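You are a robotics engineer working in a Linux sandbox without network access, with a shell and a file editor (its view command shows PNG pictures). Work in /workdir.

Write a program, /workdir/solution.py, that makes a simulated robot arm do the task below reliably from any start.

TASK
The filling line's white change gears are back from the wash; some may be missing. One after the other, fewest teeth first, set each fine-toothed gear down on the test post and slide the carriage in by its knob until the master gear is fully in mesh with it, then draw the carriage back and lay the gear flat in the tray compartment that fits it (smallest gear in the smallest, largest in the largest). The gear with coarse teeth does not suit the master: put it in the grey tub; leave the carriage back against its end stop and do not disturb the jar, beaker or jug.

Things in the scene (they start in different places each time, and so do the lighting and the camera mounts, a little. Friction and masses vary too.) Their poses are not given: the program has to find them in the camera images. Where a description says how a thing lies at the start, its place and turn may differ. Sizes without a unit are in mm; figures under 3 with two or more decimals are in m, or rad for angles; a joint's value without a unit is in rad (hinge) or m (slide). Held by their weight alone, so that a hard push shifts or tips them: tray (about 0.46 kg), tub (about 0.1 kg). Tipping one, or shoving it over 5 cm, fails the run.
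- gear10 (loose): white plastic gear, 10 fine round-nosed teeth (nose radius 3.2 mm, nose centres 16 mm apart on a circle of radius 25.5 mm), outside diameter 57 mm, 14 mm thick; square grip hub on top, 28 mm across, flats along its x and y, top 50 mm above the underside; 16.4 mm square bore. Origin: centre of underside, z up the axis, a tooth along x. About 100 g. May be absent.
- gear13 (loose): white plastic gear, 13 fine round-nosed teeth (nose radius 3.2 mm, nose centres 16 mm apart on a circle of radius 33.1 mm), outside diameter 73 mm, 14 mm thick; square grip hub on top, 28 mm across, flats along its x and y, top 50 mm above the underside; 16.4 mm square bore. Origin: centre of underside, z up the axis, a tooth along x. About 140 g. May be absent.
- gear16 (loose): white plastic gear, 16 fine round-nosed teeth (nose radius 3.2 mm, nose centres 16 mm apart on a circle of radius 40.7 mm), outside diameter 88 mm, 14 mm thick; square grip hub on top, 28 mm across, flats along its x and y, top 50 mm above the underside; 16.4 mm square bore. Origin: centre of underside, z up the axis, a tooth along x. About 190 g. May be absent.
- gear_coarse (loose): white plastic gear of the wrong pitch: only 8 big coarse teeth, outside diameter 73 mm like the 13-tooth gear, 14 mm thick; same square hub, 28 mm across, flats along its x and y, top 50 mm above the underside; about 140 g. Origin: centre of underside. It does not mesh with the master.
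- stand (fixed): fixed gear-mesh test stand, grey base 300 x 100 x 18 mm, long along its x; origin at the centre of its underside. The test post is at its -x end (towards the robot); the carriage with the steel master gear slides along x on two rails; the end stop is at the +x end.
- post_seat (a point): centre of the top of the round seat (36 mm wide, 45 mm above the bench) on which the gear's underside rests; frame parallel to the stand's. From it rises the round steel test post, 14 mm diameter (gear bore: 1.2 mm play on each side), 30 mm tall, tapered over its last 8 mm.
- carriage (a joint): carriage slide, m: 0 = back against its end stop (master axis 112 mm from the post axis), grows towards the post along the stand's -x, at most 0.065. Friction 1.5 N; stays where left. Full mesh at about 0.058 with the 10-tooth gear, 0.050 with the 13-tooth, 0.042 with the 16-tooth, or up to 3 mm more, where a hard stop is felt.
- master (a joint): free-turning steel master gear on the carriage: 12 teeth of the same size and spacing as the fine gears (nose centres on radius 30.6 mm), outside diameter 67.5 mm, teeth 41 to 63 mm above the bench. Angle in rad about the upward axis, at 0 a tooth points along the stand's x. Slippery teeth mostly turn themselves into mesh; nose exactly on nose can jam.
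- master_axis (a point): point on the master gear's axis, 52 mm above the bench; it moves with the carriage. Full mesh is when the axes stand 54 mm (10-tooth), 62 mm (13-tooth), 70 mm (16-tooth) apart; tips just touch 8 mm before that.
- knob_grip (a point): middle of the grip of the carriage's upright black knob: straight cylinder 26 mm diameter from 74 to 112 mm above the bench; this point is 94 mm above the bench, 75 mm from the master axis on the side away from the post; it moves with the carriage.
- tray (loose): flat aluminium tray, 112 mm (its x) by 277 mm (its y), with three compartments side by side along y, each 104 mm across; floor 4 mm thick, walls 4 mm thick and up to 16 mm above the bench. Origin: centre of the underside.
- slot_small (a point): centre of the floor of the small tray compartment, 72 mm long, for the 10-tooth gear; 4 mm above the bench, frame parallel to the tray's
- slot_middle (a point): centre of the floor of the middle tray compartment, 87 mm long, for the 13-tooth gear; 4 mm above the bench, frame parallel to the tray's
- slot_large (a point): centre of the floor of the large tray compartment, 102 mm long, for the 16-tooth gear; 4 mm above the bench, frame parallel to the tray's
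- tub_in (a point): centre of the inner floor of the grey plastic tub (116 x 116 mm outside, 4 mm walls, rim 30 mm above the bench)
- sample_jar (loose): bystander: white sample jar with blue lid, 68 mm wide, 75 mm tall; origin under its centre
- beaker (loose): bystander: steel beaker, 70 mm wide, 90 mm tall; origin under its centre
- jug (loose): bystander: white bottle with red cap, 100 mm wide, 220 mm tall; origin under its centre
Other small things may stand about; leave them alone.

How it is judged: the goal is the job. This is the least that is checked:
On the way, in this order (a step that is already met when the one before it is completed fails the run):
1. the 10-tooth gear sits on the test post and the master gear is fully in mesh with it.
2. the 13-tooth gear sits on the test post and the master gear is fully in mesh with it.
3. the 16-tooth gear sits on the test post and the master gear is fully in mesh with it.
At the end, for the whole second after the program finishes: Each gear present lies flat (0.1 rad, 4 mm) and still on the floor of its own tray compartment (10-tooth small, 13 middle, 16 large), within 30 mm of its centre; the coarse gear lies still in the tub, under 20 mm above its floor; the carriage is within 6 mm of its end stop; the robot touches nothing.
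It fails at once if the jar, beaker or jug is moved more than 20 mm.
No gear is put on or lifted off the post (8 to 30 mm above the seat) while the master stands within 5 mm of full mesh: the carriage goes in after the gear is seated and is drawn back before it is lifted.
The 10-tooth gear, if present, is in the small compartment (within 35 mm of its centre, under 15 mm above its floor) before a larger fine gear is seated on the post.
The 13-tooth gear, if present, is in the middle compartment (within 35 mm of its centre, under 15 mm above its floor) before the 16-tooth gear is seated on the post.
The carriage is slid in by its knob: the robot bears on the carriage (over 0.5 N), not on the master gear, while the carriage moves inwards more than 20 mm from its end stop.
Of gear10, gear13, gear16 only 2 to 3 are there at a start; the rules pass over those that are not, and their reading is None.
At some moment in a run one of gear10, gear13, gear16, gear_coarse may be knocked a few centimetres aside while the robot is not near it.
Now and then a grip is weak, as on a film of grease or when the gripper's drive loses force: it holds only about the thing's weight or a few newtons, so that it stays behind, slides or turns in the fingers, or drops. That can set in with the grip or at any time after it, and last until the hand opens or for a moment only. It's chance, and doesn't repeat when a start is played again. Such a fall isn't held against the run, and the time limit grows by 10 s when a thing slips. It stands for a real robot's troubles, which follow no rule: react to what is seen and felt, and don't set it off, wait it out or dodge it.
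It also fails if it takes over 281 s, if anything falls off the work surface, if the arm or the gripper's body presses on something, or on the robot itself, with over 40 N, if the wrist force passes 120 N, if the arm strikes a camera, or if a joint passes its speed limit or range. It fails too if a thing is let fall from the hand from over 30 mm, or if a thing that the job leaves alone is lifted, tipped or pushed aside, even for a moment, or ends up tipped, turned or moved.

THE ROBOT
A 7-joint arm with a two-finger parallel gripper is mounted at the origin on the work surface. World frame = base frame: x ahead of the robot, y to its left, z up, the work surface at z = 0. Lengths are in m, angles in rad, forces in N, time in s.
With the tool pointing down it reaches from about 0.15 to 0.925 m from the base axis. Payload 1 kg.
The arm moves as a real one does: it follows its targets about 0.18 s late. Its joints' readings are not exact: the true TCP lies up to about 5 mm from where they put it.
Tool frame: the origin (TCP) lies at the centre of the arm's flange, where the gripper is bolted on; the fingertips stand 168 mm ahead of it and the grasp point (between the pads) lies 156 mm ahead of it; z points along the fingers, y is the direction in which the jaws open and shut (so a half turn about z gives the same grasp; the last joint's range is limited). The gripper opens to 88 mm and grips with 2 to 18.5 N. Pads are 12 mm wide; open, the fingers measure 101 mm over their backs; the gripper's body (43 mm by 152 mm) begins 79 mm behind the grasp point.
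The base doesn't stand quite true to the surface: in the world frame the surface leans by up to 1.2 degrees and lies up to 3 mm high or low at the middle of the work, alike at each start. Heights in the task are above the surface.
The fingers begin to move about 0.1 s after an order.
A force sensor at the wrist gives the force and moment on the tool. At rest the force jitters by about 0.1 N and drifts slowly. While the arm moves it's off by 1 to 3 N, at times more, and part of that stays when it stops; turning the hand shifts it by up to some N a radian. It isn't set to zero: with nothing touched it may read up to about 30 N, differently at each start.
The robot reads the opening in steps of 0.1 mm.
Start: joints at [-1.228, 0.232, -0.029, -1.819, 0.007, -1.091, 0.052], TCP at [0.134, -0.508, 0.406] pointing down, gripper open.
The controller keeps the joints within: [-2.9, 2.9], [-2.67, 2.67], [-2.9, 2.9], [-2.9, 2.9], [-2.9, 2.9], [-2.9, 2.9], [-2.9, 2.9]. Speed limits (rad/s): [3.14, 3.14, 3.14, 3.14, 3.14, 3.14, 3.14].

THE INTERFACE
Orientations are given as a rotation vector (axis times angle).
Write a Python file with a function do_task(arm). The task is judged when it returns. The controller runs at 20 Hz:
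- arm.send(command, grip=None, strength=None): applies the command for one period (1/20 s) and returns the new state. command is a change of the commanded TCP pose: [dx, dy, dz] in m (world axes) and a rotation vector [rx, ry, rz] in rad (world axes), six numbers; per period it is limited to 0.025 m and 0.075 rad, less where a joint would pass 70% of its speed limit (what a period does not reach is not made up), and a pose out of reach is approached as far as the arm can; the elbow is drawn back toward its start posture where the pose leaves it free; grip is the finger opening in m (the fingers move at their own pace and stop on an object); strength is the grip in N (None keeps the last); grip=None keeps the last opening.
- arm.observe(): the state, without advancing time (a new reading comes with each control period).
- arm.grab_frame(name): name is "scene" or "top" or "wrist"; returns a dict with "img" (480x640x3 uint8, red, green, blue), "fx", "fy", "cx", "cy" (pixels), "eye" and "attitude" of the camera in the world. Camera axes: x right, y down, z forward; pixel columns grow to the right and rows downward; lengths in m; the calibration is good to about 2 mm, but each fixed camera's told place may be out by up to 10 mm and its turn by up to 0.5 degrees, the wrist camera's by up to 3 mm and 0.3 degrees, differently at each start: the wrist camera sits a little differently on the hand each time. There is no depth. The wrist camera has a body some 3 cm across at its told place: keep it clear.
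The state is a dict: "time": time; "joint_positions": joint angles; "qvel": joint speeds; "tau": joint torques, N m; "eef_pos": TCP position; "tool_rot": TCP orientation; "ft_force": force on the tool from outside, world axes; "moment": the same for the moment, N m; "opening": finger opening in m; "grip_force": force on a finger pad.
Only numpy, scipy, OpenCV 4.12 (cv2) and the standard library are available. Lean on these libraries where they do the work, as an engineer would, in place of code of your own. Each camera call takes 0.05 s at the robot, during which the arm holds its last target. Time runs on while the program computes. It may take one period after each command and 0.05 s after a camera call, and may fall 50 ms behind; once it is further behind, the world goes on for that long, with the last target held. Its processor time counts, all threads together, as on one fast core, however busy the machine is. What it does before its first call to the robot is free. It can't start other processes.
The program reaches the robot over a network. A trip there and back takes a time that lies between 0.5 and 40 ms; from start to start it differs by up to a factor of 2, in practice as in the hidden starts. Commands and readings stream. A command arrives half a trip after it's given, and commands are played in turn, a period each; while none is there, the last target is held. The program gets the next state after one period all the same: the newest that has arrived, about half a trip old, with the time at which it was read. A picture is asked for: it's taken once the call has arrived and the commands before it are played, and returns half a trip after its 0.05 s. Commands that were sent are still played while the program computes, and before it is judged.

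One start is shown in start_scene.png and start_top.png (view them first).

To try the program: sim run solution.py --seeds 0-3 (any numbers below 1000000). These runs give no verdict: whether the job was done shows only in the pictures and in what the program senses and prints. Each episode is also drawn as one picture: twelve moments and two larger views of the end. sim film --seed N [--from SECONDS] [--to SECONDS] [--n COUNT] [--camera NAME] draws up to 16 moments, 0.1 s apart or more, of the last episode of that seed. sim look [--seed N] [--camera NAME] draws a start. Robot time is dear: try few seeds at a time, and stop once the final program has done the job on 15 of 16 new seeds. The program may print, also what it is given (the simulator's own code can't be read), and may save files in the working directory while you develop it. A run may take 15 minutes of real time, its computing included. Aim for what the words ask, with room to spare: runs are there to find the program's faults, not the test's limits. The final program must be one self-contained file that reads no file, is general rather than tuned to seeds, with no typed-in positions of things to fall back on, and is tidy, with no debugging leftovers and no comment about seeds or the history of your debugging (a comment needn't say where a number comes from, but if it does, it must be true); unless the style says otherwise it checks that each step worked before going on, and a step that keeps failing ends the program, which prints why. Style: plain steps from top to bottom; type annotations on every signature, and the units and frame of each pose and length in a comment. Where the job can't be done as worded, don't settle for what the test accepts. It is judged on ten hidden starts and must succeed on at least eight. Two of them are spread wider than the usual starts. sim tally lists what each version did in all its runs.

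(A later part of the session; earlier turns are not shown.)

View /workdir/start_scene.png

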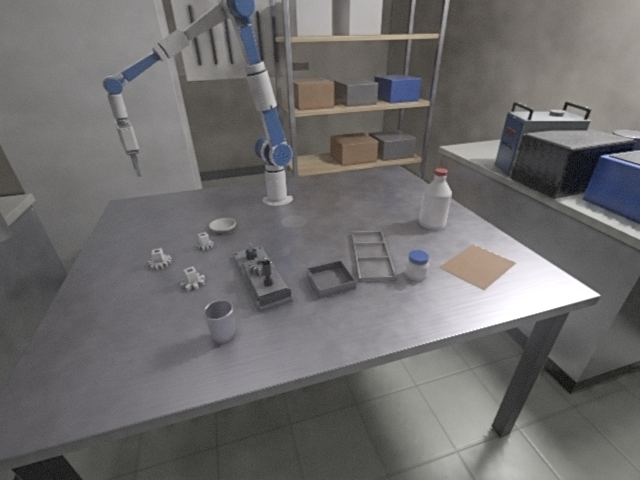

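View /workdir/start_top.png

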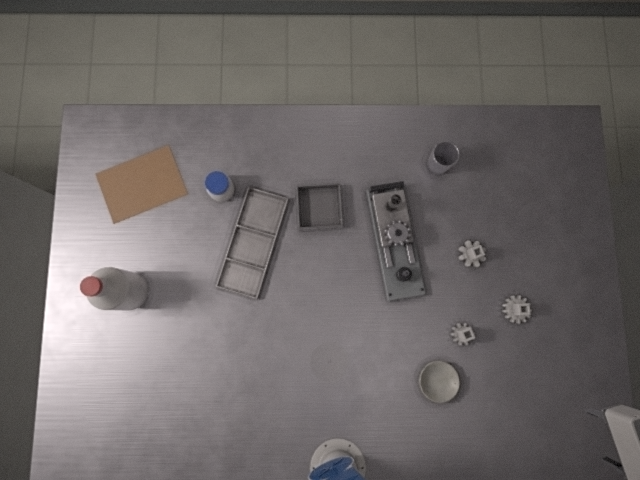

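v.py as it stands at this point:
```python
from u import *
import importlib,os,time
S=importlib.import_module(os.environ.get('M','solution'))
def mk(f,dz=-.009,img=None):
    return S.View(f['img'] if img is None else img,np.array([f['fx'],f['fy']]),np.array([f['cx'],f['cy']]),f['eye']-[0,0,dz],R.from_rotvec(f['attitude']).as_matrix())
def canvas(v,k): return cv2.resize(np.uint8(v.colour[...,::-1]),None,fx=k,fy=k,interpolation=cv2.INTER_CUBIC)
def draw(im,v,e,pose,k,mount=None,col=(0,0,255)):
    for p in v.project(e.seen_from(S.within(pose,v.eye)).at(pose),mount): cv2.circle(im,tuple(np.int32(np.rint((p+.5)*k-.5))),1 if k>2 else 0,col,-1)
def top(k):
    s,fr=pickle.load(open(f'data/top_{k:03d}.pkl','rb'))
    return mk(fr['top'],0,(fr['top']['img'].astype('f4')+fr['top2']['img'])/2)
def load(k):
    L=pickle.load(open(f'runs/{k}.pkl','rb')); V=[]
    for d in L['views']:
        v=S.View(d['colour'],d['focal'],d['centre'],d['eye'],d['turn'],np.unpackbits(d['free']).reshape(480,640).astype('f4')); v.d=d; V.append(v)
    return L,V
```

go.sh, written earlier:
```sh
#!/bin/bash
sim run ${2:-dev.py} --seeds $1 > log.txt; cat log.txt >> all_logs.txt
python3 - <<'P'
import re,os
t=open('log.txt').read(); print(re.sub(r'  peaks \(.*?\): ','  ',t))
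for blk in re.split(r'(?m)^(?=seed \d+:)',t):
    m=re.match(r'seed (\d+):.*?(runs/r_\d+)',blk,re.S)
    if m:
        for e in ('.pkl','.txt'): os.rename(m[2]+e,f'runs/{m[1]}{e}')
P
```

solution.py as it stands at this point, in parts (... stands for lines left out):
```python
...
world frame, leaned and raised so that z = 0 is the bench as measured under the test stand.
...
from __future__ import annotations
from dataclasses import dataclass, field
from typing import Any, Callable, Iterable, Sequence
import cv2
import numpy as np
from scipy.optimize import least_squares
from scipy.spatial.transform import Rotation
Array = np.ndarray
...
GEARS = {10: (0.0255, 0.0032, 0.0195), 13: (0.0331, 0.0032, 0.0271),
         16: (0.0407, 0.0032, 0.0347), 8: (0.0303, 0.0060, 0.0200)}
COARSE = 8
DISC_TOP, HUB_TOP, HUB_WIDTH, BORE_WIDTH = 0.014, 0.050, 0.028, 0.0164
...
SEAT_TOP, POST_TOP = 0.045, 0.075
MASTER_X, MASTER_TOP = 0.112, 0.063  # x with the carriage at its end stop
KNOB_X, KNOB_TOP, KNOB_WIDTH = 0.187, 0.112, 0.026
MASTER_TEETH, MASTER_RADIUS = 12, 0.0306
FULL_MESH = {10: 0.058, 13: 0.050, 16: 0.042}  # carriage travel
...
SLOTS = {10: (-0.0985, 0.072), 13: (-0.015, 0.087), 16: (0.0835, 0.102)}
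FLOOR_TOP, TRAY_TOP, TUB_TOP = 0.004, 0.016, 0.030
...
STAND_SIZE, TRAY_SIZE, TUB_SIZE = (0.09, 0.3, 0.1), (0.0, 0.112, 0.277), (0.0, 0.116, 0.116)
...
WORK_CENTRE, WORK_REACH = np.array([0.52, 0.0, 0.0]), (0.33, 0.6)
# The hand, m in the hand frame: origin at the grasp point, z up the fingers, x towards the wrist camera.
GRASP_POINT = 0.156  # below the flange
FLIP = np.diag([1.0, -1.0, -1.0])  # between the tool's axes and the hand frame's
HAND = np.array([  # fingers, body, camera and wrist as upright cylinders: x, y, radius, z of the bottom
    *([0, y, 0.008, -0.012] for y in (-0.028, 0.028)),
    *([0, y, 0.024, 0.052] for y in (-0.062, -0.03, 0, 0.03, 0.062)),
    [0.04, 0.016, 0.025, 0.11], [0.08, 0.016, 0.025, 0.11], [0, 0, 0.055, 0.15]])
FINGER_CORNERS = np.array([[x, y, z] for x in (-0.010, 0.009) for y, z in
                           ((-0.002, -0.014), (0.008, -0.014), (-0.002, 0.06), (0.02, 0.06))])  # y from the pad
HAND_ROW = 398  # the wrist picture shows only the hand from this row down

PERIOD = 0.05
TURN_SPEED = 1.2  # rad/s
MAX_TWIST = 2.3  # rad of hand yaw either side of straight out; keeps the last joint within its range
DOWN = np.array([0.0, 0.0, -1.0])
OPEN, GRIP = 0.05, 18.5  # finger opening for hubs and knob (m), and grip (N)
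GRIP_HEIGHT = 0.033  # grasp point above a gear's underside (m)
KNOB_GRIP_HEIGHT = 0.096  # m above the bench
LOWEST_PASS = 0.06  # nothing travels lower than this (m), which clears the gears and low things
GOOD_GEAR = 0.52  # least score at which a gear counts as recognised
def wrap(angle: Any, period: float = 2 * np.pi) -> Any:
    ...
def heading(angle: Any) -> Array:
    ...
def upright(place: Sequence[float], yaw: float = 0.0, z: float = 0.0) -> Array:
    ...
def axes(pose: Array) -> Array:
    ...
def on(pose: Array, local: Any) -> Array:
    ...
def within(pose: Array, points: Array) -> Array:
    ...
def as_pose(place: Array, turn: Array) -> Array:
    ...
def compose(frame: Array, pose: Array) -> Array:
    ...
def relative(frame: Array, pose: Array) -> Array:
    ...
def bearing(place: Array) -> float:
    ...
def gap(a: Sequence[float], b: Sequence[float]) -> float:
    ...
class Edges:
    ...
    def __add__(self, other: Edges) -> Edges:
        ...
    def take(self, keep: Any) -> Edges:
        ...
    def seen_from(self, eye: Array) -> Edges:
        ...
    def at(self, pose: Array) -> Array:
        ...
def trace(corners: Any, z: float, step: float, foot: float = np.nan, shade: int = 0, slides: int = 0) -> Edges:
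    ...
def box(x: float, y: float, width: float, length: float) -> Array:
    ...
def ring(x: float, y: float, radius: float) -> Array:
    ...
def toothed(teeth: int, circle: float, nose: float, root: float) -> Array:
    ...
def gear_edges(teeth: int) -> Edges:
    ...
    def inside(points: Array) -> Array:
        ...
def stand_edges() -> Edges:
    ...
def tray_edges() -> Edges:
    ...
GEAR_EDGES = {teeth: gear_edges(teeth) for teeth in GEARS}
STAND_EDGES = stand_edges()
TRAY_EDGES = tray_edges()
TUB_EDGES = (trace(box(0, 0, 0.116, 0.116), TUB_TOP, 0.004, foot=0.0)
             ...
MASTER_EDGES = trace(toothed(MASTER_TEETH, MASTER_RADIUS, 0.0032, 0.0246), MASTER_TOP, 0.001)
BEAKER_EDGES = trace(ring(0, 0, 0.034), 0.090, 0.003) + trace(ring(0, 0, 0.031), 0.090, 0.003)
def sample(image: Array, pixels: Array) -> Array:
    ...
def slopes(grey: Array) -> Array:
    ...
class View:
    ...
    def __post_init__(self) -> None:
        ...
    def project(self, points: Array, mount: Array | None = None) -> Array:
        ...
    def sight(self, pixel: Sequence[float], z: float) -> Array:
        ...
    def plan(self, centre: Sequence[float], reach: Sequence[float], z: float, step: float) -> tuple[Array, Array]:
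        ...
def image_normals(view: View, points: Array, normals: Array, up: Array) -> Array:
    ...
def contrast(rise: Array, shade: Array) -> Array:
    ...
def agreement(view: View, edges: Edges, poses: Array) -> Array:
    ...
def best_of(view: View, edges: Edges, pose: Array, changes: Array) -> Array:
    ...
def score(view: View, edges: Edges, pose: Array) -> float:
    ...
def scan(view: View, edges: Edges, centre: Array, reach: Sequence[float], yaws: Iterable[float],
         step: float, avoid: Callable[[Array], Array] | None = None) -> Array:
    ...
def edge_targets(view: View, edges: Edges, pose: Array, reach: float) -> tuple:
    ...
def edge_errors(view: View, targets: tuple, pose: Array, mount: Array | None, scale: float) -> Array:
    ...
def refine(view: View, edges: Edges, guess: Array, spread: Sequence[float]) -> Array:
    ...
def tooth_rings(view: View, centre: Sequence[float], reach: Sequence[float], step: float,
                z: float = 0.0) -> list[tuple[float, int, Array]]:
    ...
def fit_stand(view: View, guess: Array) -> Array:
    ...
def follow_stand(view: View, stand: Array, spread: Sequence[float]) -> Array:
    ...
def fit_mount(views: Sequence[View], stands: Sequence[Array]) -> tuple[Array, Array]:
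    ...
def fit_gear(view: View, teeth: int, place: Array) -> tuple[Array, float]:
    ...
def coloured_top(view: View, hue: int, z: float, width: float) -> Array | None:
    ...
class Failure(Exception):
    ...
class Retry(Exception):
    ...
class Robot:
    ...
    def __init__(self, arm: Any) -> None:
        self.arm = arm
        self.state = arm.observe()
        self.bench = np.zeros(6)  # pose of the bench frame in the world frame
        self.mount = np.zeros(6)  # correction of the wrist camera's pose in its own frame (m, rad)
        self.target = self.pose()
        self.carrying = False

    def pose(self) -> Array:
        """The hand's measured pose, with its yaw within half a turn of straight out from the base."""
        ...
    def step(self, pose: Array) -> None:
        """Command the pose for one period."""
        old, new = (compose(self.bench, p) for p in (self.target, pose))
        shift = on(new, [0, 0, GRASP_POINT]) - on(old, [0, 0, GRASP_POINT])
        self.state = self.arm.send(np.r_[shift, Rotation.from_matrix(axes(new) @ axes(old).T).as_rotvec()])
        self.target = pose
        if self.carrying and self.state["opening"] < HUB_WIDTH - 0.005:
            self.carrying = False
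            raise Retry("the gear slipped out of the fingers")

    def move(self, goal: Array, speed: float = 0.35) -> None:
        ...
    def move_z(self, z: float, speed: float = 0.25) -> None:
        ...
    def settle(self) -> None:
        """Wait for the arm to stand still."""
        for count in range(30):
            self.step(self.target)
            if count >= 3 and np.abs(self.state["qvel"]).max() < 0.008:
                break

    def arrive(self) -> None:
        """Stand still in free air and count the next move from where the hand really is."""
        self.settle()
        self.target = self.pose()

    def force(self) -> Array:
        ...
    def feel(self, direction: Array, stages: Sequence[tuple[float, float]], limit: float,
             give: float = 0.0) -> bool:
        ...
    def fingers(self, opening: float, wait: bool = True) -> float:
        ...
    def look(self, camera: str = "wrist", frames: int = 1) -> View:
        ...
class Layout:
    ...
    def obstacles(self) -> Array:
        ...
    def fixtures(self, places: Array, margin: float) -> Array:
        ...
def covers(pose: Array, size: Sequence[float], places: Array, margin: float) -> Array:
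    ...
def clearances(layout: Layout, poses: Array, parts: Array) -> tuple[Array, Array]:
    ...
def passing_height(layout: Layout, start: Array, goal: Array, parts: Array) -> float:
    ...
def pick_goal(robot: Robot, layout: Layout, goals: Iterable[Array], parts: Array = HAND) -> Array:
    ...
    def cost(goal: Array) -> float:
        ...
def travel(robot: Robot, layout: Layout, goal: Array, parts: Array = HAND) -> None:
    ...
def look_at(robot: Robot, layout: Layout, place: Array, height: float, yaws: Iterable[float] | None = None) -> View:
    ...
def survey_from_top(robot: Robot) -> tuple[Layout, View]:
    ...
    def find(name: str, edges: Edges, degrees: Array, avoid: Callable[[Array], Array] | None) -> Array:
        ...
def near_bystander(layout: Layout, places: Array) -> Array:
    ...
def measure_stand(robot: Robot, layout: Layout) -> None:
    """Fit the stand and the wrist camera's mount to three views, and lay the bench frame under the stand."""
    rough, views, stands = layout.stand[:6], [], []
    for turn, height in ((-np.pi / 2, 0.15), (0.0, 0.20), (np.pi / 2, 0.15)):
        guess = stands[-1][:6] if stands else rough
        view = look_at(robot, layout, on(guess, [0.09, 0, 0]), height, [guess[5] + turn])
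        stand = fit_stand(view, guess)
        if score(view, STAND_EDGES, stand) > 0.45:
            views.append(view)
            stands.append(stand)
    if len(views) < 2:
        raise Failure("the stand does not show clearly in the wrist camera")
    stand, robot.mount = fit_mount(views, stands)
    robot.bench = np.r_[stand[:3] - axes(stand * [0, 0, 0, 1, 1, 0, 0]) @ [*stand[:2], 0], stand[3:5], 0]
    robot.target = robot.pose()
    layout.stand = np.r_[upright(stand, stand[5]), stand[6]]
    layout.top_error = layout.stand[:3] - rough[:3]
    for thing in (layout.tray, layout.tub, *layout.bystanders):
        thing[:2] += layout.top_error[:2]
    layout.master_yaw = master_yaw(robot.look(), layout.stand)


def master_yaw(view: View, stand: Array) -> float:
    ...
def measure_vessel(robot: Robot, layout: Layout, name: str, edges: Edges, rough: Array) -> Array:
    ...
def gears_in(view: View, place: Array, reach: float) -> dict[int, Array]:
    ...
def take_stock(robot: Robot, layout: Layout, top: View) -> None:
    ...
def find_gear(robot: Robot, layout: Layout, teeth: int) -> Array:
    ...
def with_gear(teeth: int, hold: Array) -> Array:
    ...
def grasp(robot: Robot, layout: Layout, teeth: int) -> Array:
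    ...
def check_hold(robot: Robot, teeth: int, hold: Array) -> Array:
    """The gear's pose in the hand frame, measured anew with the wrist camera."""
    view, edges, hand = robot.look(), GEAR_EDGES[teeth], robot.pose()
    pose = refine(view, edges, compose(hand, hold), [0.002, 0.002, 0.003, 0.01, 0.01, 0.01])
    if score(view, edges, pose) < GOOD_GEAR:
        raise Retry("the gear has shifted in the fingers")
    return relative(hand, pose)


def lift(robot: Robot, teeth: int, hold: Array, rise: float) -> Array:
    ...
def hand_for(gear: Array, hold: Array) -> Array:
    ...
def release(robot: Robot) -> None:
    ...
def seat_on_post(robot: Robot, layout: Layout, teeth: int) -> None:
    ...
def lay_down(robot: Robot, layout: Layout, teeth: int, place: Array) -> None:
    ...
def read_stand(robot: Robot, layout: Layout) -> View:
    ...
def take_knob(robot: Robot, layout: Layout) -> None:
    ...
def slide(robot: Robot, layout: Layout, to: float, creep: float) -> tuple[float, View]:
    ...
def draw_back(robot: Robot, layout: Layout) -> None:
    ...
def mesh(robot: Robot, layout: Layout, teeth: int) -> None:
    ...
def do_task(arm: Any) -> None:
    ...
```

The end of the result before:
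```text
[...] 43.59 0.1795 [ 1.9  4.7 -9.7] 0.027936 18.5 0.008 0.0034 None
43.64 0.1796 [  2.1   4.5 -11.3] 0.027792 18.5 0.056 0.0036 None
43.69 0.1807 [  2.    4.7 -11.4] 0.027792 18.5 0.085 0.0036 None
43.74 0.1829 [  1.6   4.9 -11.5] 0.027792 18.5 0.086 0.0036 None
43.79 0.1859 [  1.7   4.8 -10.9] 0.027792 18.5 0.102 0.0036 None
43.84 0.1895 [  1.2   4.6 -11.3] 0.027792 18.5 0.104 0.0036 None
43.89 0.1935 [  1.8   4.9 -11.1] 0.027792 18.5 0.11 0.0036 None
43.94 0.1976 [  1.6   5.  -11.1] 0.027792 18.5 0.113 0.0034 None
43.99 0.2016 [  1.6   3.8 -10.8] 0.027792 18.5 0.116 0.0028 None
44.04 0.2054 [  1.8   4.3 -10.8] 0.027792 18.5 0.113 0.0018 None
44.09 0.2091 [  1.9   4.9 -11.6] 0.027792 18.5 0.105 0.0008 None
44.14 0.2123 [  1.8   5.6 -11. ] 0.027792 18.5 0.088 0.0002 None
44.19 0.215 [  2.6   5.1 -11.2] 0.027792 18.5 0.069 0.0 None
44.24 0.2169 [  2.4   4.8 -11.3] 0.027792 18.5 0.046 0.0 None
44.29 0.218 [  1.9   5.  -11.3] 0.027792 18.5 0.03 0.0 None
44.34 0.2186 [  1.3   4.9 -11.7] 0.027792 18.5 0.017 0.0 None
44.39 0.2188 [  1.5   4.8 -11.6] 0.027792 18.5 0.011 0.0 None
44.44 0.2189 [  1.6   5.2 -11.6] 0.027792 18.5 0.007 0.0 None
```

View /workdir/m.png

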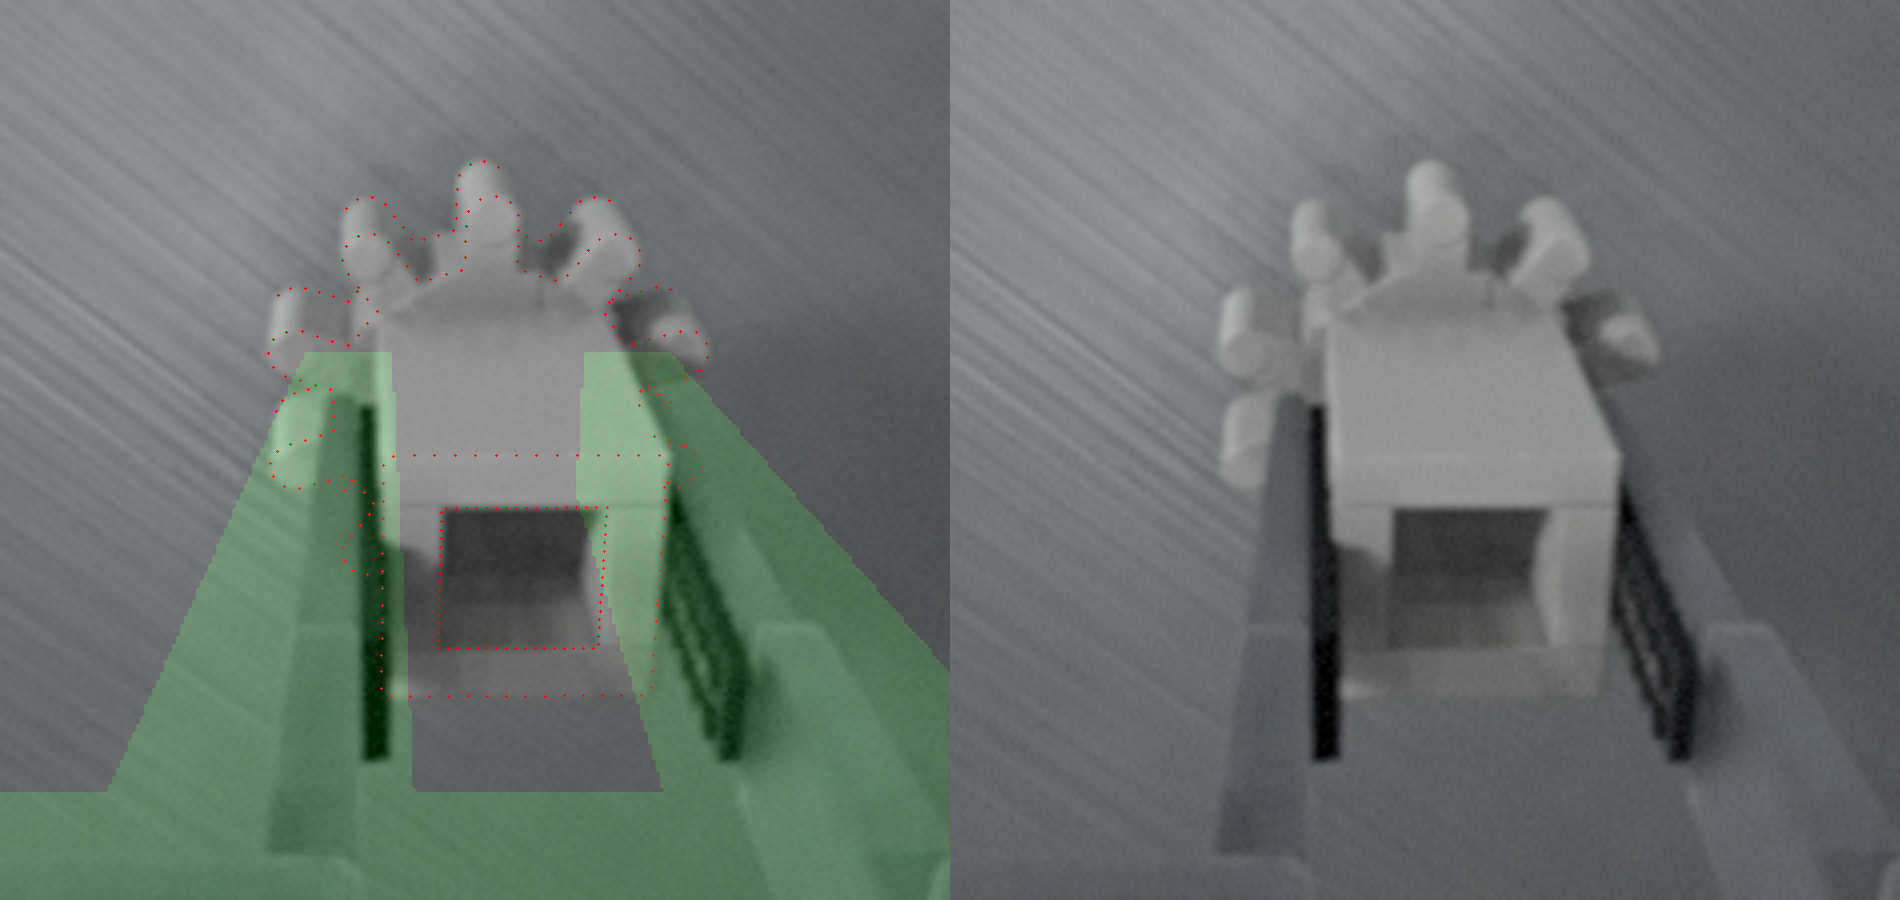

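```bash
cd /workdir; python3 - <<'E'
s=open('solution.py').read()
s=s.replace('''        for count in range(30):
            self.step(self.target)
            if count >= 3 and np.abs(self.state["qvel"]).max() < 0.008:
                break
''','''        for _ in range(30):
            if self.rested >= 2:
                break
            self.step(self.target)
''')
s=s.replace('''        self.state = self.arm.send(np.r_[shift, Rotation.from_matrix(axes(new) @ axes(old).T).as_rotvec()])
        self.target = pose
''','''        command = np.r_[shift, Rotation.from_matrix(axes(new) @ axes(old).T).as_rotvec()]
        before = self.pose()
        self.state, self.target = self.arm.send(command), pose
        self.idle = 0 if np.abs(command).max() > 1e-7 else self.idle + 1
        still = self.idle > 4 and np.all(abs(self.pose() - before) < [0.0002] * 3 + [0.001] * 3)
        self.rested = self.rested + 1 if still else 0
''')
s=s.replace('''        self.carrying = False

    def pose''','''        self.carrying = False
        self.idle = self.rested = 0  # periods without a command to move, and without movement

    def pose''')
s=s.replace('''        """Stand still in free air and count the next move from where the hand really is."""
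        self.settle()
        self.target = self.pose()
''','''        """Stand still at the target in free air, making up what the controller's limits left out."""
        goal = self.target
        for _ in range(3):
            self.settle()
            if np.all(abs(self.pose() - goal) < [0.003] * 3 + [0.015] * 3):
                return
            self.target = self.pose()
            self.move(goal, 0.15)
        raise Failure("the arm cannot reach where it has to go")
''')
s=s.replace("robot.target = robot.pose()\n    layout.stand","robot.target = relative(robot.bench, robot.target)\n    layout.stand")
s=s.replace('''for x in (-0.010, 0.009) for y, z in
                           ((-0.002, -0.014), (0.008, -0.014), (-0.002, 0.06), (0.02, 0.06))])''','''for x in (-0.007, 0.007) for y, z in
                           ((0.0, -0.013), (0.007, -0.013), (0.0, 0.05), (0.013, 0.05))])''')
s=s.replace('''    if score(view, edges, pose) < GOOD_GEAR:
        raise Retry("the gear has shifted''','''    print(score(view, edges, pose))
    if score(view, edges, pose) < 0.35:
        raise Retry("the gear has shifted''')
open('solution.py','w').write(s)
E
./go.sh 0; cat runs/0.txt
```

```text
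seed 0: ran (41.94 s, 2.85 s of it while the program computed)
  {'wrist_N': 10.8, 'joint_speed': 0.4}
  printed:
    0.4903828067503861
    0.5596533575207292
    10-tooth gear: carriage stopped at 59.7 mm
    Traceback (most recent call last):
      File "/workdir/dev.py", line 35, in do_task
        try: S.do_task(Arm(arm))
             ~~~~~~~~~^^^^^^^^^^
      File "/workdir/solution.py", line 945, in do_task
        mesh(robot, layout, teeth)
        ~~~~^^^^^^^^^^^^^^^^^^^^^^
      File "/workdir/dev.py", line 13, in g
        try: r=f(*a,**k)
               ~^^^^^^^^
      File "/workdir/solution.py", line 931, in mesh
        draw_back(robot, layout)
        ~~~~~~~~~^^^^^^^^^^^^^^^
      File "/workdir/solution.py", line 921, in draw_back
        raise Retry("the carriage did not reach its end stop")
    solution.Retry: the carriage did not reach its end stop
    
    runs/r_1799220194491264576
seed 0 drawn, picture: /workdir/pics/film_29_0.png
1 run

   0.0-   0.3 survey_from_top [] v0 [Layout(park=array([ 0.1343, -0.507 ,  0.2493,  0.0018,  0.0004, -1.312 ]), stand=array([ 0.457, -0.123,  0.   ,  0.   ,  0.   , -0.192,  0.   ]), tray=array([0.485 , 0.438 , 0.    , 0.    , 0.    , 4.3633]), tub=array([0.655 , 0.288 , 0.    , 0.    , 0.    , 1.3614]), bystanders=[array([0.504, 0.586, 0.05 , 0.22 ]), array([0.708, 0.478, 0.035, 0.075]), array([ 0.75 , -0.252,  0.035,  0.09 ])], top_error=array([0., 0., 0.]), gears={}, master_yaw=0.0)]
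   4.9-   4.9 follow_stand [] v1 [ 0.4577 -0.1268 -0.0061  0.0126 -0.0075 -0.1762  0.0085]
   4.9-   4.9 fit_stand [] v1 [ 0.4577 -0.1268 -0.0061  0.0126 -0.0075 -0.1762  0.0085]
   7.6-   7.6 follow_stand [] v2 [ 0.4566 -0.1269 -0.0044  0.016  -0.0069 -0.1749  0.0085]
   7.6-   7.6 fit_stand [] v2 [ 0.4566 -0.1269 -0.0044  0.016  -0.0069 -0.1749  0.0085]
   9.9-   9.9 follow_stand [] v3 [ 0.4571 -0.1288 -0.0052  0.0094 -0.0031 -0.172   0.0085]
   9.9-   9.9 fit_stand [] v3 [ 0.4571 -0.1288 -0.0052  0.0094 -0.0031 -0.172   0.0085]
   9.9-   9.9 fit_mount [] v3 [array([ 0.4574, -0.1276, -0.0055,  0.0152, -0.0057, -0.174 ,  0.0086]), array([-0.0001, -0.0005, -0.0001,  0.0011,  0.0011,  0.0003])]
   9.9-   9.9 master_yaw [] v4 0.22689280275926285
   9.9-  12.6 measure_vessel ['tray'] v5 [ 0.473   0.4378 -0.0023  0.0001 -0.0008  4.3669]
  12.6-  14.2 measure_vessel ['tub'] v6 [ 0.638   0.2901  0.0026 -0.0001  0.0005  1.3699]
  17.2-  17.2 fit_gear [16] v7 [array([ 0.3387, -0.2837,  0.001 , -0.0011,  0.0045,  0.1256]), 0.7811817249660605]
  18.6-  18.6 fit_gear [13] v8 [array([ 0.4762, -0.271 ,  0.0001, -0.0008,  0.0053,  2.282 ]), 0.7762534256728093]
  18.6-  18.6 fit_gear [8] v8 [array([ 0.5813, -0.3093, -0.0003, -0.0014,  0.0031,  0.8685]), 0.6468889626750509]
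  20.4-  20.4 fit_gear [10] v9 [array([ 0.5378, -0.468 ,  0.0003,  0.0009,  0.0035,  0.693 ]), 0.731789830692046]
  14.2-  20.4 take_stock [] v9 None
  21.4-  21.4 fit_gear [10] v10 [array([ 0.5379, -0.4681,  0.0005,  0.0007,  0.0037,  0.6933]), 0.7336773235323318]
  20.6-  21.4 find_gear [10] v10 [ 0.5379 -0.4681  0.0005  0.0007  0.0037  0.6933]
  23.2-  25.1   feel False [ 0.538  -0.468   0.0349  0.0017 -0.0008  0.6933]
  20.4-  25.6 grasp [10] v10 [-0.0003  0.     -0.0335  0.      0.      0.    ]
  26.4-  26.7 check_hold [10] v11 [-0.0012 -0.0005 -0.0334  0.0002  0.0053 -0.0002]
  29.1-  29.1 check_hold [10] v12 [-0.001  -0.0004 -0.033   0.004   0.0065  0.0008]
  29.5-  31.8   feel True [ 0.458  -0.1267  0.0771  0.0013 -0.0013  0.9158]
  20.4-  32.8 seat_on_post [10] v12 None
  34.6-  34.6 follow_stand [] v13 [ 0.458  -0.1273  0.      0.0001  0.     -0.1735  0.0075]
  35.0-  36.4   feel False [ 0.634  -0.1586  0.0975  0.0021  0.0006  1.3968]
  32.8-  36.9 take_knob [] v13 None
  36.9-  39.3   feel True [ 0.5814 -0.1493  0.0971  0.0007 -0.0056  1.3973]
  39.6-  39.6 follow_stand [] v14 [ 0.4574 -0.1274  0.     -0.0001  0.0001 -0.1737  0.0597]
  36.9-  39.6 slide [] v14 [np.float64(0.05974222714233579)]
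  39.6-  40.0   feel True [ 0.5831 -0.1496  0.0971  0.0032  0.0046  1.3966]
  40.5-  40.5 follow_stand [] v15 [ 0.4576 -0.1273  0.     -0.      0.0002 -0.1736  0.0594]
  39.6-  40.5 slide [] v15 [np.float64(0.05944453899203107)]
  32.8-  40.5 mesh !! the carriage did not reach its end stop
```

```bash
cd /workdir; cat > tr.py <<'E'
from v import *
import sys
L=pickle.load(open(f'runs/{sys.argv[1]}.pkl','rb'))
for s,c,g in L['states']:
    if float(sys.argv[2])<=s['time']<=float(sys.argv[3]):
        p=s['eef_pos']+R.from_rotvec(s['tool_rot']).apply([0,0,.156])
        print(f"{s['time']:.2f}",(p*1e3).round(1),s['ft_force'].round(1),round(s['opening']*1e3,1),round(s['grip_force'],1),(c[:3]*1e3).round(1),g)
E
python3 tr.py 0 29.4 32.3; python3 tr.py 0 36.3 40.6
```

```text
29.43 [ 457.6 -128.3  115.2] [  1.8   4.3 -10.8] 27.8 18.5 [ 0.  -0.  -1.5] None
29.48 [ 458.  -128.4  113.9] [  2.1   4.8 -11.4] 27.8 18.5 [ 0.  -0.  -0.5] None
29.53 [ 457.9 -128.4  112.1] [  1.7   5.4 -12.1] 27.8 18.5 [0. 0. 0.] None
29.58 [ 457.6 -128.3  110.3] [  1.3   4.9 -11.5] 27.8 18.5 [0. 0. 0.] None
29.63 [ 457.3 -128.3  108.9] [  1.6   4.7 -12.3] 27.8 18.5 [0. 0. 0.] None
29.68 [ 457.2 -128.3  108.1] [  1.8   4.6 -11.9] 27.8 18.5 [0. 0. 0.] None
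29.73 [ 457.3 -128.3  107.7] [  1.9   4.6 -11.5] 27.8 18.5 [0. 0. 0.] None
29.78 [ 457.2 -128.3  107.4] [  1.9   4.8 -11.3] 27.8 18.5 [0. 0. 0.] None
29.83 [ 457.2 -128.3  107.3] [  1.9   4.7 -11.5] 27.8 18.5 [0. 0. 0.] None
29.88 [ 457.1 -128.3  107.2] [  2.    4.6 -11.5] 27.8 18.5 [0. 0. 0.] None
29.93 [ 457.  -128.2  107.2] [  2.    4.8 -11.4] 27.8 18.5 [ 0.  0. -1.] None
29.98 [ 456.9 -128.2  107.1] [  2.2   4.8 -11.4] 27.8 18.5 [ 0.  0. -1.] None
30.03 [ 456.9 -128.2  106.9] [  1.9   4.5 -11.3] 27.8 18.5 [ 0.  0. -1.] None
30.08 [ 457.  -128.2  106.5] [  2.    4.5 -11.3] 27.8 18.5 [ 0.  0. -1.] None
30.13 [ 457.2 -128.3  106. ] [  1.6   4.6 -11.1] 27.8 18.5 [ 0.  0. -1.] None
30.18 [ 457.4 -128.3  105.3] [  2.1   4.3 -10.8] 27.8 18.5 [ 0.  0. -1.] None
30.23 [ 457.6 -128.3  104.5] [  1.9   4.5 -11.6] 27.8 18.5 [ 0.  0. -1.] None
30.28 [ 457.9 -128.4  103.6] [  2.3   4.7 -11.2] 27.8 18.5 [ 0.  0. -1.] None
30.33 [ 457.8 -128.3  102.6] [  1.9   4.5 -11.2] 27.8 18.5 [ 0.  0. -1.] None
30.38 [ 457.7 -128.3  101.6] [  2.3   4.8 -11.7] 27.8 18.5 [ 0.  0. -1.] None
30.43 [ 457.6 -128.3  100.5] [  2.1   3.8 -11.5] 27.8 18.5 [ 0.  0. -1.] None
30.48 [ 457.5 -128.2   99.5] [  2.    4.5 -11.3] 27.8 18.5 [ 0.  0. -1.] None
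30.53 [ 457.5 -128.2   98.5] [  2.    4.2 -11. ] 27.8 18.5 [ 0.  0. -1.] None
30.58 [ 457.5 -128.2   97.4] [  2.1   4.1 -11.5] 27.8 18.5 [ 0.  0. -1.] None
30.63 [ 457.5 -128.2   96.4] [  1.5   4.2 -11.6] 27.8 18.5 [ 0.  0. -2.] None
30.68 [ 457.5 -128.2   95.4] [  1.6   4.4 -10.9] 27.8 18.5 [ 0.  0. -2.] None
30.73 [ 457.5 -128.2   94.3] [  1.4   4.8 -11. ] 27.8 18.5 [ 0.  0. -2.] None
30.78 [ 457.6 -128.1   92.9] [  1.7   5.2 -11.3] 27.8 18.5 [ 0.  0. -2.] None
30.83 [ 457.6 -128.1   91.3] [  2.4   4.8 -11.2] 27.8 18.5 [ 0.  0. -2.] None
30.88 [ 457.5 -128.1   89.5] [  1.8   4.5 -11.2] 27.8 18.5 [ 0.  0. -2.] None
30.93 [ 457.5 -128.    87.5] [  1.7   4.3 -10.9] 27.8 18.5 [ 0.  0. -2.] None
30.98 [ 457.4 -128.    85.5] [  1.8   4.5 -11. ] 27.8 18.5 [ 0.  0. -2.] None
31.03 [ 457.4 -128.    83.6] [  1.7   4.4 -11.6] 27.8 18.5 [ 0.   0.  -0.5] None
31.08 [ 457.4 -127.9   81.6] [  2.    4.3 -11.2] 27.8 18.5 [ 0.   0.  -0.5] None
31.13 [ 457.4 -127.9   79.7] [  1.9   4.2 -11.3] 27.8 18.5 [ 0.   0.  -0.5] None
31.18 [ 457.3 -127.8   78.3] [  1.9   4.6 -11.3] 27.8 18.5 [ 0.   0.  -0.5] None
31.23 [ 457.3 -127.8   77.3] [  2.3   5.  -11.5] 27.8 18.5 [ 0.   0.  -0.5] None
31.28 [ 457.4 -127.8   76.6] [  1.9   5.  -11.7] 27.8 18.5 [ 0.   0.  -0.5] None
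31.33 [ 457.4 -127.9   76. ] [  1.9   4.5 -11.1] 27.8 18.5 [ 0.   0.  -0.5] None
31.38 [ 457.5 -127.9   75.5] [  1.8   4.5 -11.4] 27.8 18.5 [ 0.   0.  -0.5] None
31.43 [ 457.5 -127.9   74.9] [  1.8   4.1 -11.2] 27.8 18.5 [ 0.   0.  -0.5] None
31.48 [ 457.5 -127.9   74.4] [  1.6   4.4 -11. ] 27.8 18.5 [ 0.   0.  -0.5] None
31.53 [ 457.5 -127.9   73.9] [  2.    4.5 -11. ] 27.8 18.5 [ 0.   0.  -0.5] None
31.58 [ 457.5 -127.9   73.4] [  1.5   4.4 -11.4] 27.8 18.5 [ 0.   0.  -0.5] None
31.63 [ 457.5 -127.9   72.9] [  1.7   4.6 -11.1] 27.8 18.5 [ 0.   0.  -0.5] None
31.68 [ 457.5 -127.9   72.4] [  1.8   4.5 -11.2] 27.8 18.5 [ 0.   0.  -0.5] None
31.73 [ 457.5 -127.9   71.9] [  1.8   4.6 -10.9] 27.8 18.5 [ 0.   0.  -0.5] None
31.78 [ 457.5 -127.9   71.6] [ 1.2  5.  -4.6] 27.8 18.5 [ 0.   0.  -0.5] None
31.83 [ 457.5 -127.9   71.6] [ 0.2  5.4 -2.1] 27.8 18.5 [-0.  -0.   3.1] None
31.88 [ 457.5 -127.9   71.5] [-0.5  5.7  0.6] 27.8 18.5 [0. 0. 0.] 0.05
31.93 [ 457.5 -127.9   71.5] [-0.   5.4 -0.6] 27.8 18.5 [0. 0. 0.] None
31.98 [ 457.6 -127.9   71.5] [ 0.9  4.8 -8. ] 28.1 1.2 [0. 0. 0.] None
32.03 [ 457.6 -127.8   71.5] [ 2.   4.7 -9.7] 33.0 0.0 [0. 0. 0.] None
32.08 [ 457.4 -127.6   71.4] [  2.    4.7 -10.1] 40.8 0.0 [0. 0. 0.] None
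32.13 [ 457.2 -127.6   71.4] [  1.9   4.6 -10.1] 46.8 0.0 [0. 0. 0.] None
32.18 [ 457.  -127.6   71.4] [  2.    4.5 -10. ] 48.8 0.0 [0. 0. 0.] None
32.23 [ 456.8 -127.6   71.5] [  1.9   4.6 -10.3] 49.5 0.0 [0. 0. 0.] None
32.28 [ 456.7 -127.6   71.5] [  2.1   4.6 -10.3] 49.8 0.0 [0. 0. 0.] None
36.33 [ 633.5 -160.1   94.9] [  2.1   3.8 -10.2] 50.0 0.0 [0. 0. 0.] None
36.38 [ 633.4 -160.1   93.4] [  1.9   4.  -10.8] 50.0 0.0 [0. 0. 0.] None
36.43 [ 633.5 -160.1   92.5] [  2.1   4.  -10.4] 50.0 0.0 [0. 0. 0.] None
36.48 [ 633.6 -160.1   92.2] [  2.4   4.  -10.3] 50.0 0.0 [0. 0. 0.] 0.0
36.53 [ 633.7 -160.1   92. ] [  2.5   4.1 -10.3] 50.0 0.0 [0. 0. 0.] None
36.58 [ 633.7 -160.1   92. ] [  2.2   4.1 -10.1] 49.7 0.0 [0. 0. 0.] None
36.63 [ 633.7 -160.1   92. ] [  2.2   4.2 -10.1] 44.8 0.0 [0. 0. 0.] None
36.68 [ 633.7 -160.1   91.9] [  2.1   4.1 -10.3] 37.0 0.0 [0. 0. 0.] None
36.73 [ 633.6 -160.1   91.9] [  2.1   4.3 -10.3] 28.2 0.0 [0. 0. 0.] None
36.78 [ 633.4 -160.1   91.8] [ 1.9  4.3 -9.2] 25.6 18.5 [0. 0. 0.] None
36.83 [ 633.4 -160.1   91.8] [ 1.8  4.2 -9.1] 25.6 18.5 [0. 0. 0.] None
36.88 [ 633.4 -160.1   91.8] [ 2.   4.3 -9.5] 25.6 18.5 [0. 0. 0.] None
36.93 [ 633.4 -160.1   91.8] [ 2.1  4.4 -8.8] 25.6 18.5 [-2.5  0.4 -0. ] None
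36.98 [ 633.4 -160.1   91.8] [ 2.2  4.3 -8.3] 25.6 18.5 [-2.5  0.4 -0. ] None
37.03 [ 633.4 -160.1   91.8] [ 1.8  4.2 -8.1] 25.6 18.5 [-2.5  0.4 -0. ] None
37.08 [ 633.3 -160.1   91.8] [ 2.8  3.9 -6.6] 25.6 18.5 [-2.5  0.4 -0. ] None
37.13 [ 632.9 -160.    91.8] [ 4.9  3.1 -8.5] 25.6 18.6 [-2.5  0.4  0. ] None
37.18 [ 630.9 -159.6   91.8] [ 4.3  3.4 -7.2] 25.6 18.6 [-2.5  0.4 -0. ] None
37.23 [ 628.3 -159.2   91.8] [ 4.3  3.5 -7.3] 25.6 18.5 [-2.5  0.4  0. ] None
37.28 [ 625.6 -158.7   91.8] [ 4.4  3.4 -7.9] 25.6 18.5 [-2.5  0.4 -0. ] None
37.33 [ 622.8 -158.2   91.8] [ 4.6  4.  -7.1] 25.6 18.5 [-2.5  0.4 -0. ] None
37.38 [ 620.2 -157.7   91.8] [ 4.3  3.5 -7.1] 25.6 18.5 [-2.5  0.4  0. ] None
37.43 [ 617.6 -157.3   91.8] [ 4.3  3.5 -7.6] 25.6 18.5 [-2.5  0.4  0. ] None
37.48 [ 615.  -156.8   91.8] [ 3.8  3.3 -8. ] 25.6 18.5 [-2.5  0.4 -0. ] None
37.53 [ 612.5 -156.4   91.8] [ 4.   3.3 -8. ] 25.6 18.5 [-2.5  0.4 -0. ] None
37.58 [ 610.  -155.9   91.9] [ 4.2  3.6 -8.2] 25.6 18.5 [-2.5  0.4 -0. ] None
37.63 [ 607.5 -155.5   91.9] [ 3.8  3.6 -7.7] 25.6 18.5 [-2.5  0.4 -0. ] None
37.68 [ 605.  -155.    91.9] [ 3.9  3.8 -7.2] 25.6 18.5 [-2.   0.3 -0. ] None
37.73 [ 602.5 -154.6   91.9] [ 4.4  3.8 -6.8] 25.6 18.5 [-0.6  0.1  0. ] None
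37.78 [ 600.1 -154.1   91.9] [ 4.   3.9 -6.9] 25.6 18.5 [-0.6  0.1  0. ] None
37.83 [ 597.9 -153.8   91.9] [ 3.6  4.2 -6.7] 25.6 18.5 [-0.6  0.1  0. ] None
37.88 [ 596.2 -153.5   91.9] [ 3.3  3.9 -6.4] 25.6 18.5 [-0.6  0.1  0. ] None
37.93 [ 595.1 -153.3   91.9] [ 3.5  4.  -6.6] 25.6 18.5 [-0.6  0.1  0. ] None
37.98 [ 594.3 -153.1   91.9] [ 4.1  4.  -6.9] 25.6 18.5 [-0.6  0.1  0. ] None
38.03 [ 593.6 -153.    91.9] [ 3.6  4.3 -6.8] 25.6 18.5 [-0.6  0.1  0. ] None
38.08 [ 592.9 -152.9   91.9] [ 3.8  4.1 -6.4] 25.6 18.5 [-0.6  0.1  0. ] None
38.13 [ 592.3 -152.8   91.9] [ 3.6  4.  -6.6] 25.6 18.5 [-0.6  0.1  0. ] None
38.18 [ 591.7 -152.7   91.9] [ 3.8  4.  -6.3] 25.6 18.5 [-0.6  0.1  0. ] None
38.23 [ 591.1 -152.5   91.9] [ 4.   3.7 -6.3] 25.6 18.5 [-0.6  0.1  0. ] None
38.28 [ 590.4 -152.4   91.9] [ 3.9  4.3 -6.9] 25.6 18.5 [-0.6  0.1  0. ] None
38.33 [ 589.8 -152.3   91.9] [ 4.4  4.1 -6.5] 25.6 18.5 [-0.6  0.1  0. ] None
38.38 [ 589.2 -152.2   91.9] [ 4.2  3.8 -6.3] 25.6 18.5 [-0.6  0.1  0. ] None
38.43 [ 588.5 -152.1   91.9] [ 4.1  3.7 -6.4] 25.6 18.5 [-0.6  0.1  0. ] None
38.48 [ 587.9 -152.    91.9] [ 4.1  4.4 -6.6] 25.6 18.5 [-0.6  0.1  0. ] None
38.53 [ 587.3 -151.9   91.9] [ 4.   4.2 -6.4] 25.6 18.5 [-0.6  0.1  0. ] None
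38.58 [ 586.7 -151.8   91.9] [ 3.8  4.3 -6.9] 25.6 18.5 [-0.6  0.1  0. ] None
38.63 [ 586.1 -151.7   91.9] [ 3.7  4.4 -7.1] 25.6 18.5 [-0.6  0.1  0. ] None
38.68 [ 585.5 -151.6   91.9] [ 4.2  4.3 -7.1] 25.6 18.5 [-0.6  0.1  0. ] None
38.73 [ 584.8 -151.4   91.9] [ 4.   4.6 -7.1] 25.6 18.5 [-0.6  0.1  0. ] None
38.78 [ 584.3 -151.3   91.9] [ 4.6  4.1 -7.2] 25.6 18.5 [-0.6  0.1  0. ] None
38.83 [ 583.7 -151.2   91.9] [ 4.1  4.4 -7.3] 25.6 18.5 [-0.6  0.1  0. ] None
38.88 [ 583.1 -151.1   91.9] [ 3.9  3.9 -7.5] 25.6 18.5 [-0.6  0.1  0. ] None
38.93 [ 582.5 -151.    91.9] [ 4.4  4.3 -7.6] 25.6 18.5 [-0.6  0.1 -0. ] None
38.98 [ 581.9 -150.9   91.9] [ 4.5  4.7 -7.6] 25.6 18.5 [-0.6  0.1 -0. ] None
39.03 [ 581.4 -150.8   91.9] [ 4.8  4.1 -8.3] 25.6 18.5 [-0.6  0.1  0. ] None
39.08 [ 580.9 -150.8   92. ] [ 5.4  4.1 -9. ] 25.6 18.5 [-0.6  0.1 -0. ] None
39.13 [ 580.9 -150.8   92. ] [  7.1   3.6 -10.7] 25.6 18.5 [-0.6  0.1 -0. ] None
39.18 [ 580.9 -150.7   92. ] [  8.5   3.1 -12. ] 25.6 18.5 [-0.6  0.1 -0. ] None
39.23 [ 580.9 -150.7   92. ] [  9.6   2.9 -13.2] 25.6 18.6 [-0. -0. -0.] None
39.28 [ 580.9 -150.7   92. ] [ 10.9   2.2 -14. ] 25.6 18.6 [ 3.8 -0.7  0. ] None
39.33 [ 580.9 -150.7   92. ] [ 11.9   2.1 -14.9] 25.6 18.6 [0. 0. 0.] None
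39.38 [ 580.9 -150.7   92. ] [ 12.    1.9 -15.2] 25.6 18.6 [0. 0. 0.] None
39.43 [ 580.9 -150.7   92. ] [ 10.8   2.  -15.3] 25.6 18.6 [0. 0. 0.] None
39.48 [ 580.9 -150.7   92. ] [  9.6   2.5 -14.4] 25.6 18.6 [0. 0. 0.] None
39.53 [ 580.9 -150.7   92. ] [  8.9   2.8 -13.8] 25.6 18.6 [0. 0. 0.] None
39.58 [ 580.9 -150.7   92. ] [  8.4   2.9 -13.5] 25.6 18.6 [0. 0. 0.] None
39.73 [ 580.9 -150.7   92. ] [  8.3   3.  -13.3] 25.6 18.5 [ 2.5 -0.4  0. ] None
39.78 [ 580.9 -150.7   92. ] [  8.1   3.  -13.4] 25.6 18.5 [ 2.5 -0.4  0. ] None
39.83 [ 580.9 -150.8   92. ] [  7.2   3.4 -12.6] 25.6 18.5 [ 2.5 -0.4  0. ] None
39.88 [ 581.  -150.8   92. ] [ 4.3  4.  -9.9] 25.6 18.5 [ 2.5 -0.4  0. ] None
39.93 [ 581.1 -150.8   91.9] [ 0.2  5.5 -6.3] 25.6 18.5 [ 2.5 -0.4  0. ] None
39.98 [ 582.6 -151.1   91.9] [-0.   6.  -7.2] 25.6 18.5 [-12.1   2.1  -0. ] None
40.03 [ 585.2 -151.5   91.9] [ 0.4  6.5 -7.7] 25.6 18.5 [0. 0. 0.] None
40.08 [ 586.8 -151.8   91.9] [ 2.4  4.8 -9.2] 25.6 18.5 [0. 0. 0.] None
40.13 [ 586.8 -151.8   91.9] [ 4.2  4.1 -8.8] 25.6 18.5 [0. 0. 0.] None
40.18 [ 585.7 -151.6   91.9] [ 4.5  4.2 -8.7] 25.6 18.5 [0. 0. 0.] None
40.23 [ 584.1 -151.3   91.9] [ 3.4  4.4 -8.1] 25.6 18.5 [0. 0. 0.] None
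40.28 [ 582.9 -151.1   91.9] [ 3.8  4.7 -8.2] 25.6 18.5 [0. 0. 0.] None
40.33 [ 582.3 -151.    91.9] [ 3.9  4.4 -8.7] 25.6 18.5 [0. 0. 0.] None
40.38 [ 581.9 -150.9   91.9] [ 3.7  4.4 -8.6] 25.6 18.5 [0. 0. 0.] None
40.43 [ 581.6 -150.9   91.9] [ 3.8  4.4 -8.6] 25.6 18.5 [0. 0. 0.] None
40.48 [ 581.5 -150.9   91.9] [ 3.9  4.3 -8.5] 25.6 18.5 [0. 0. 0.] None
40.53 [ 581.4 -150.8   92. ] [ 4.   4.4 -8.7] 25.6 18.5 [0. 0. 0.] None
```

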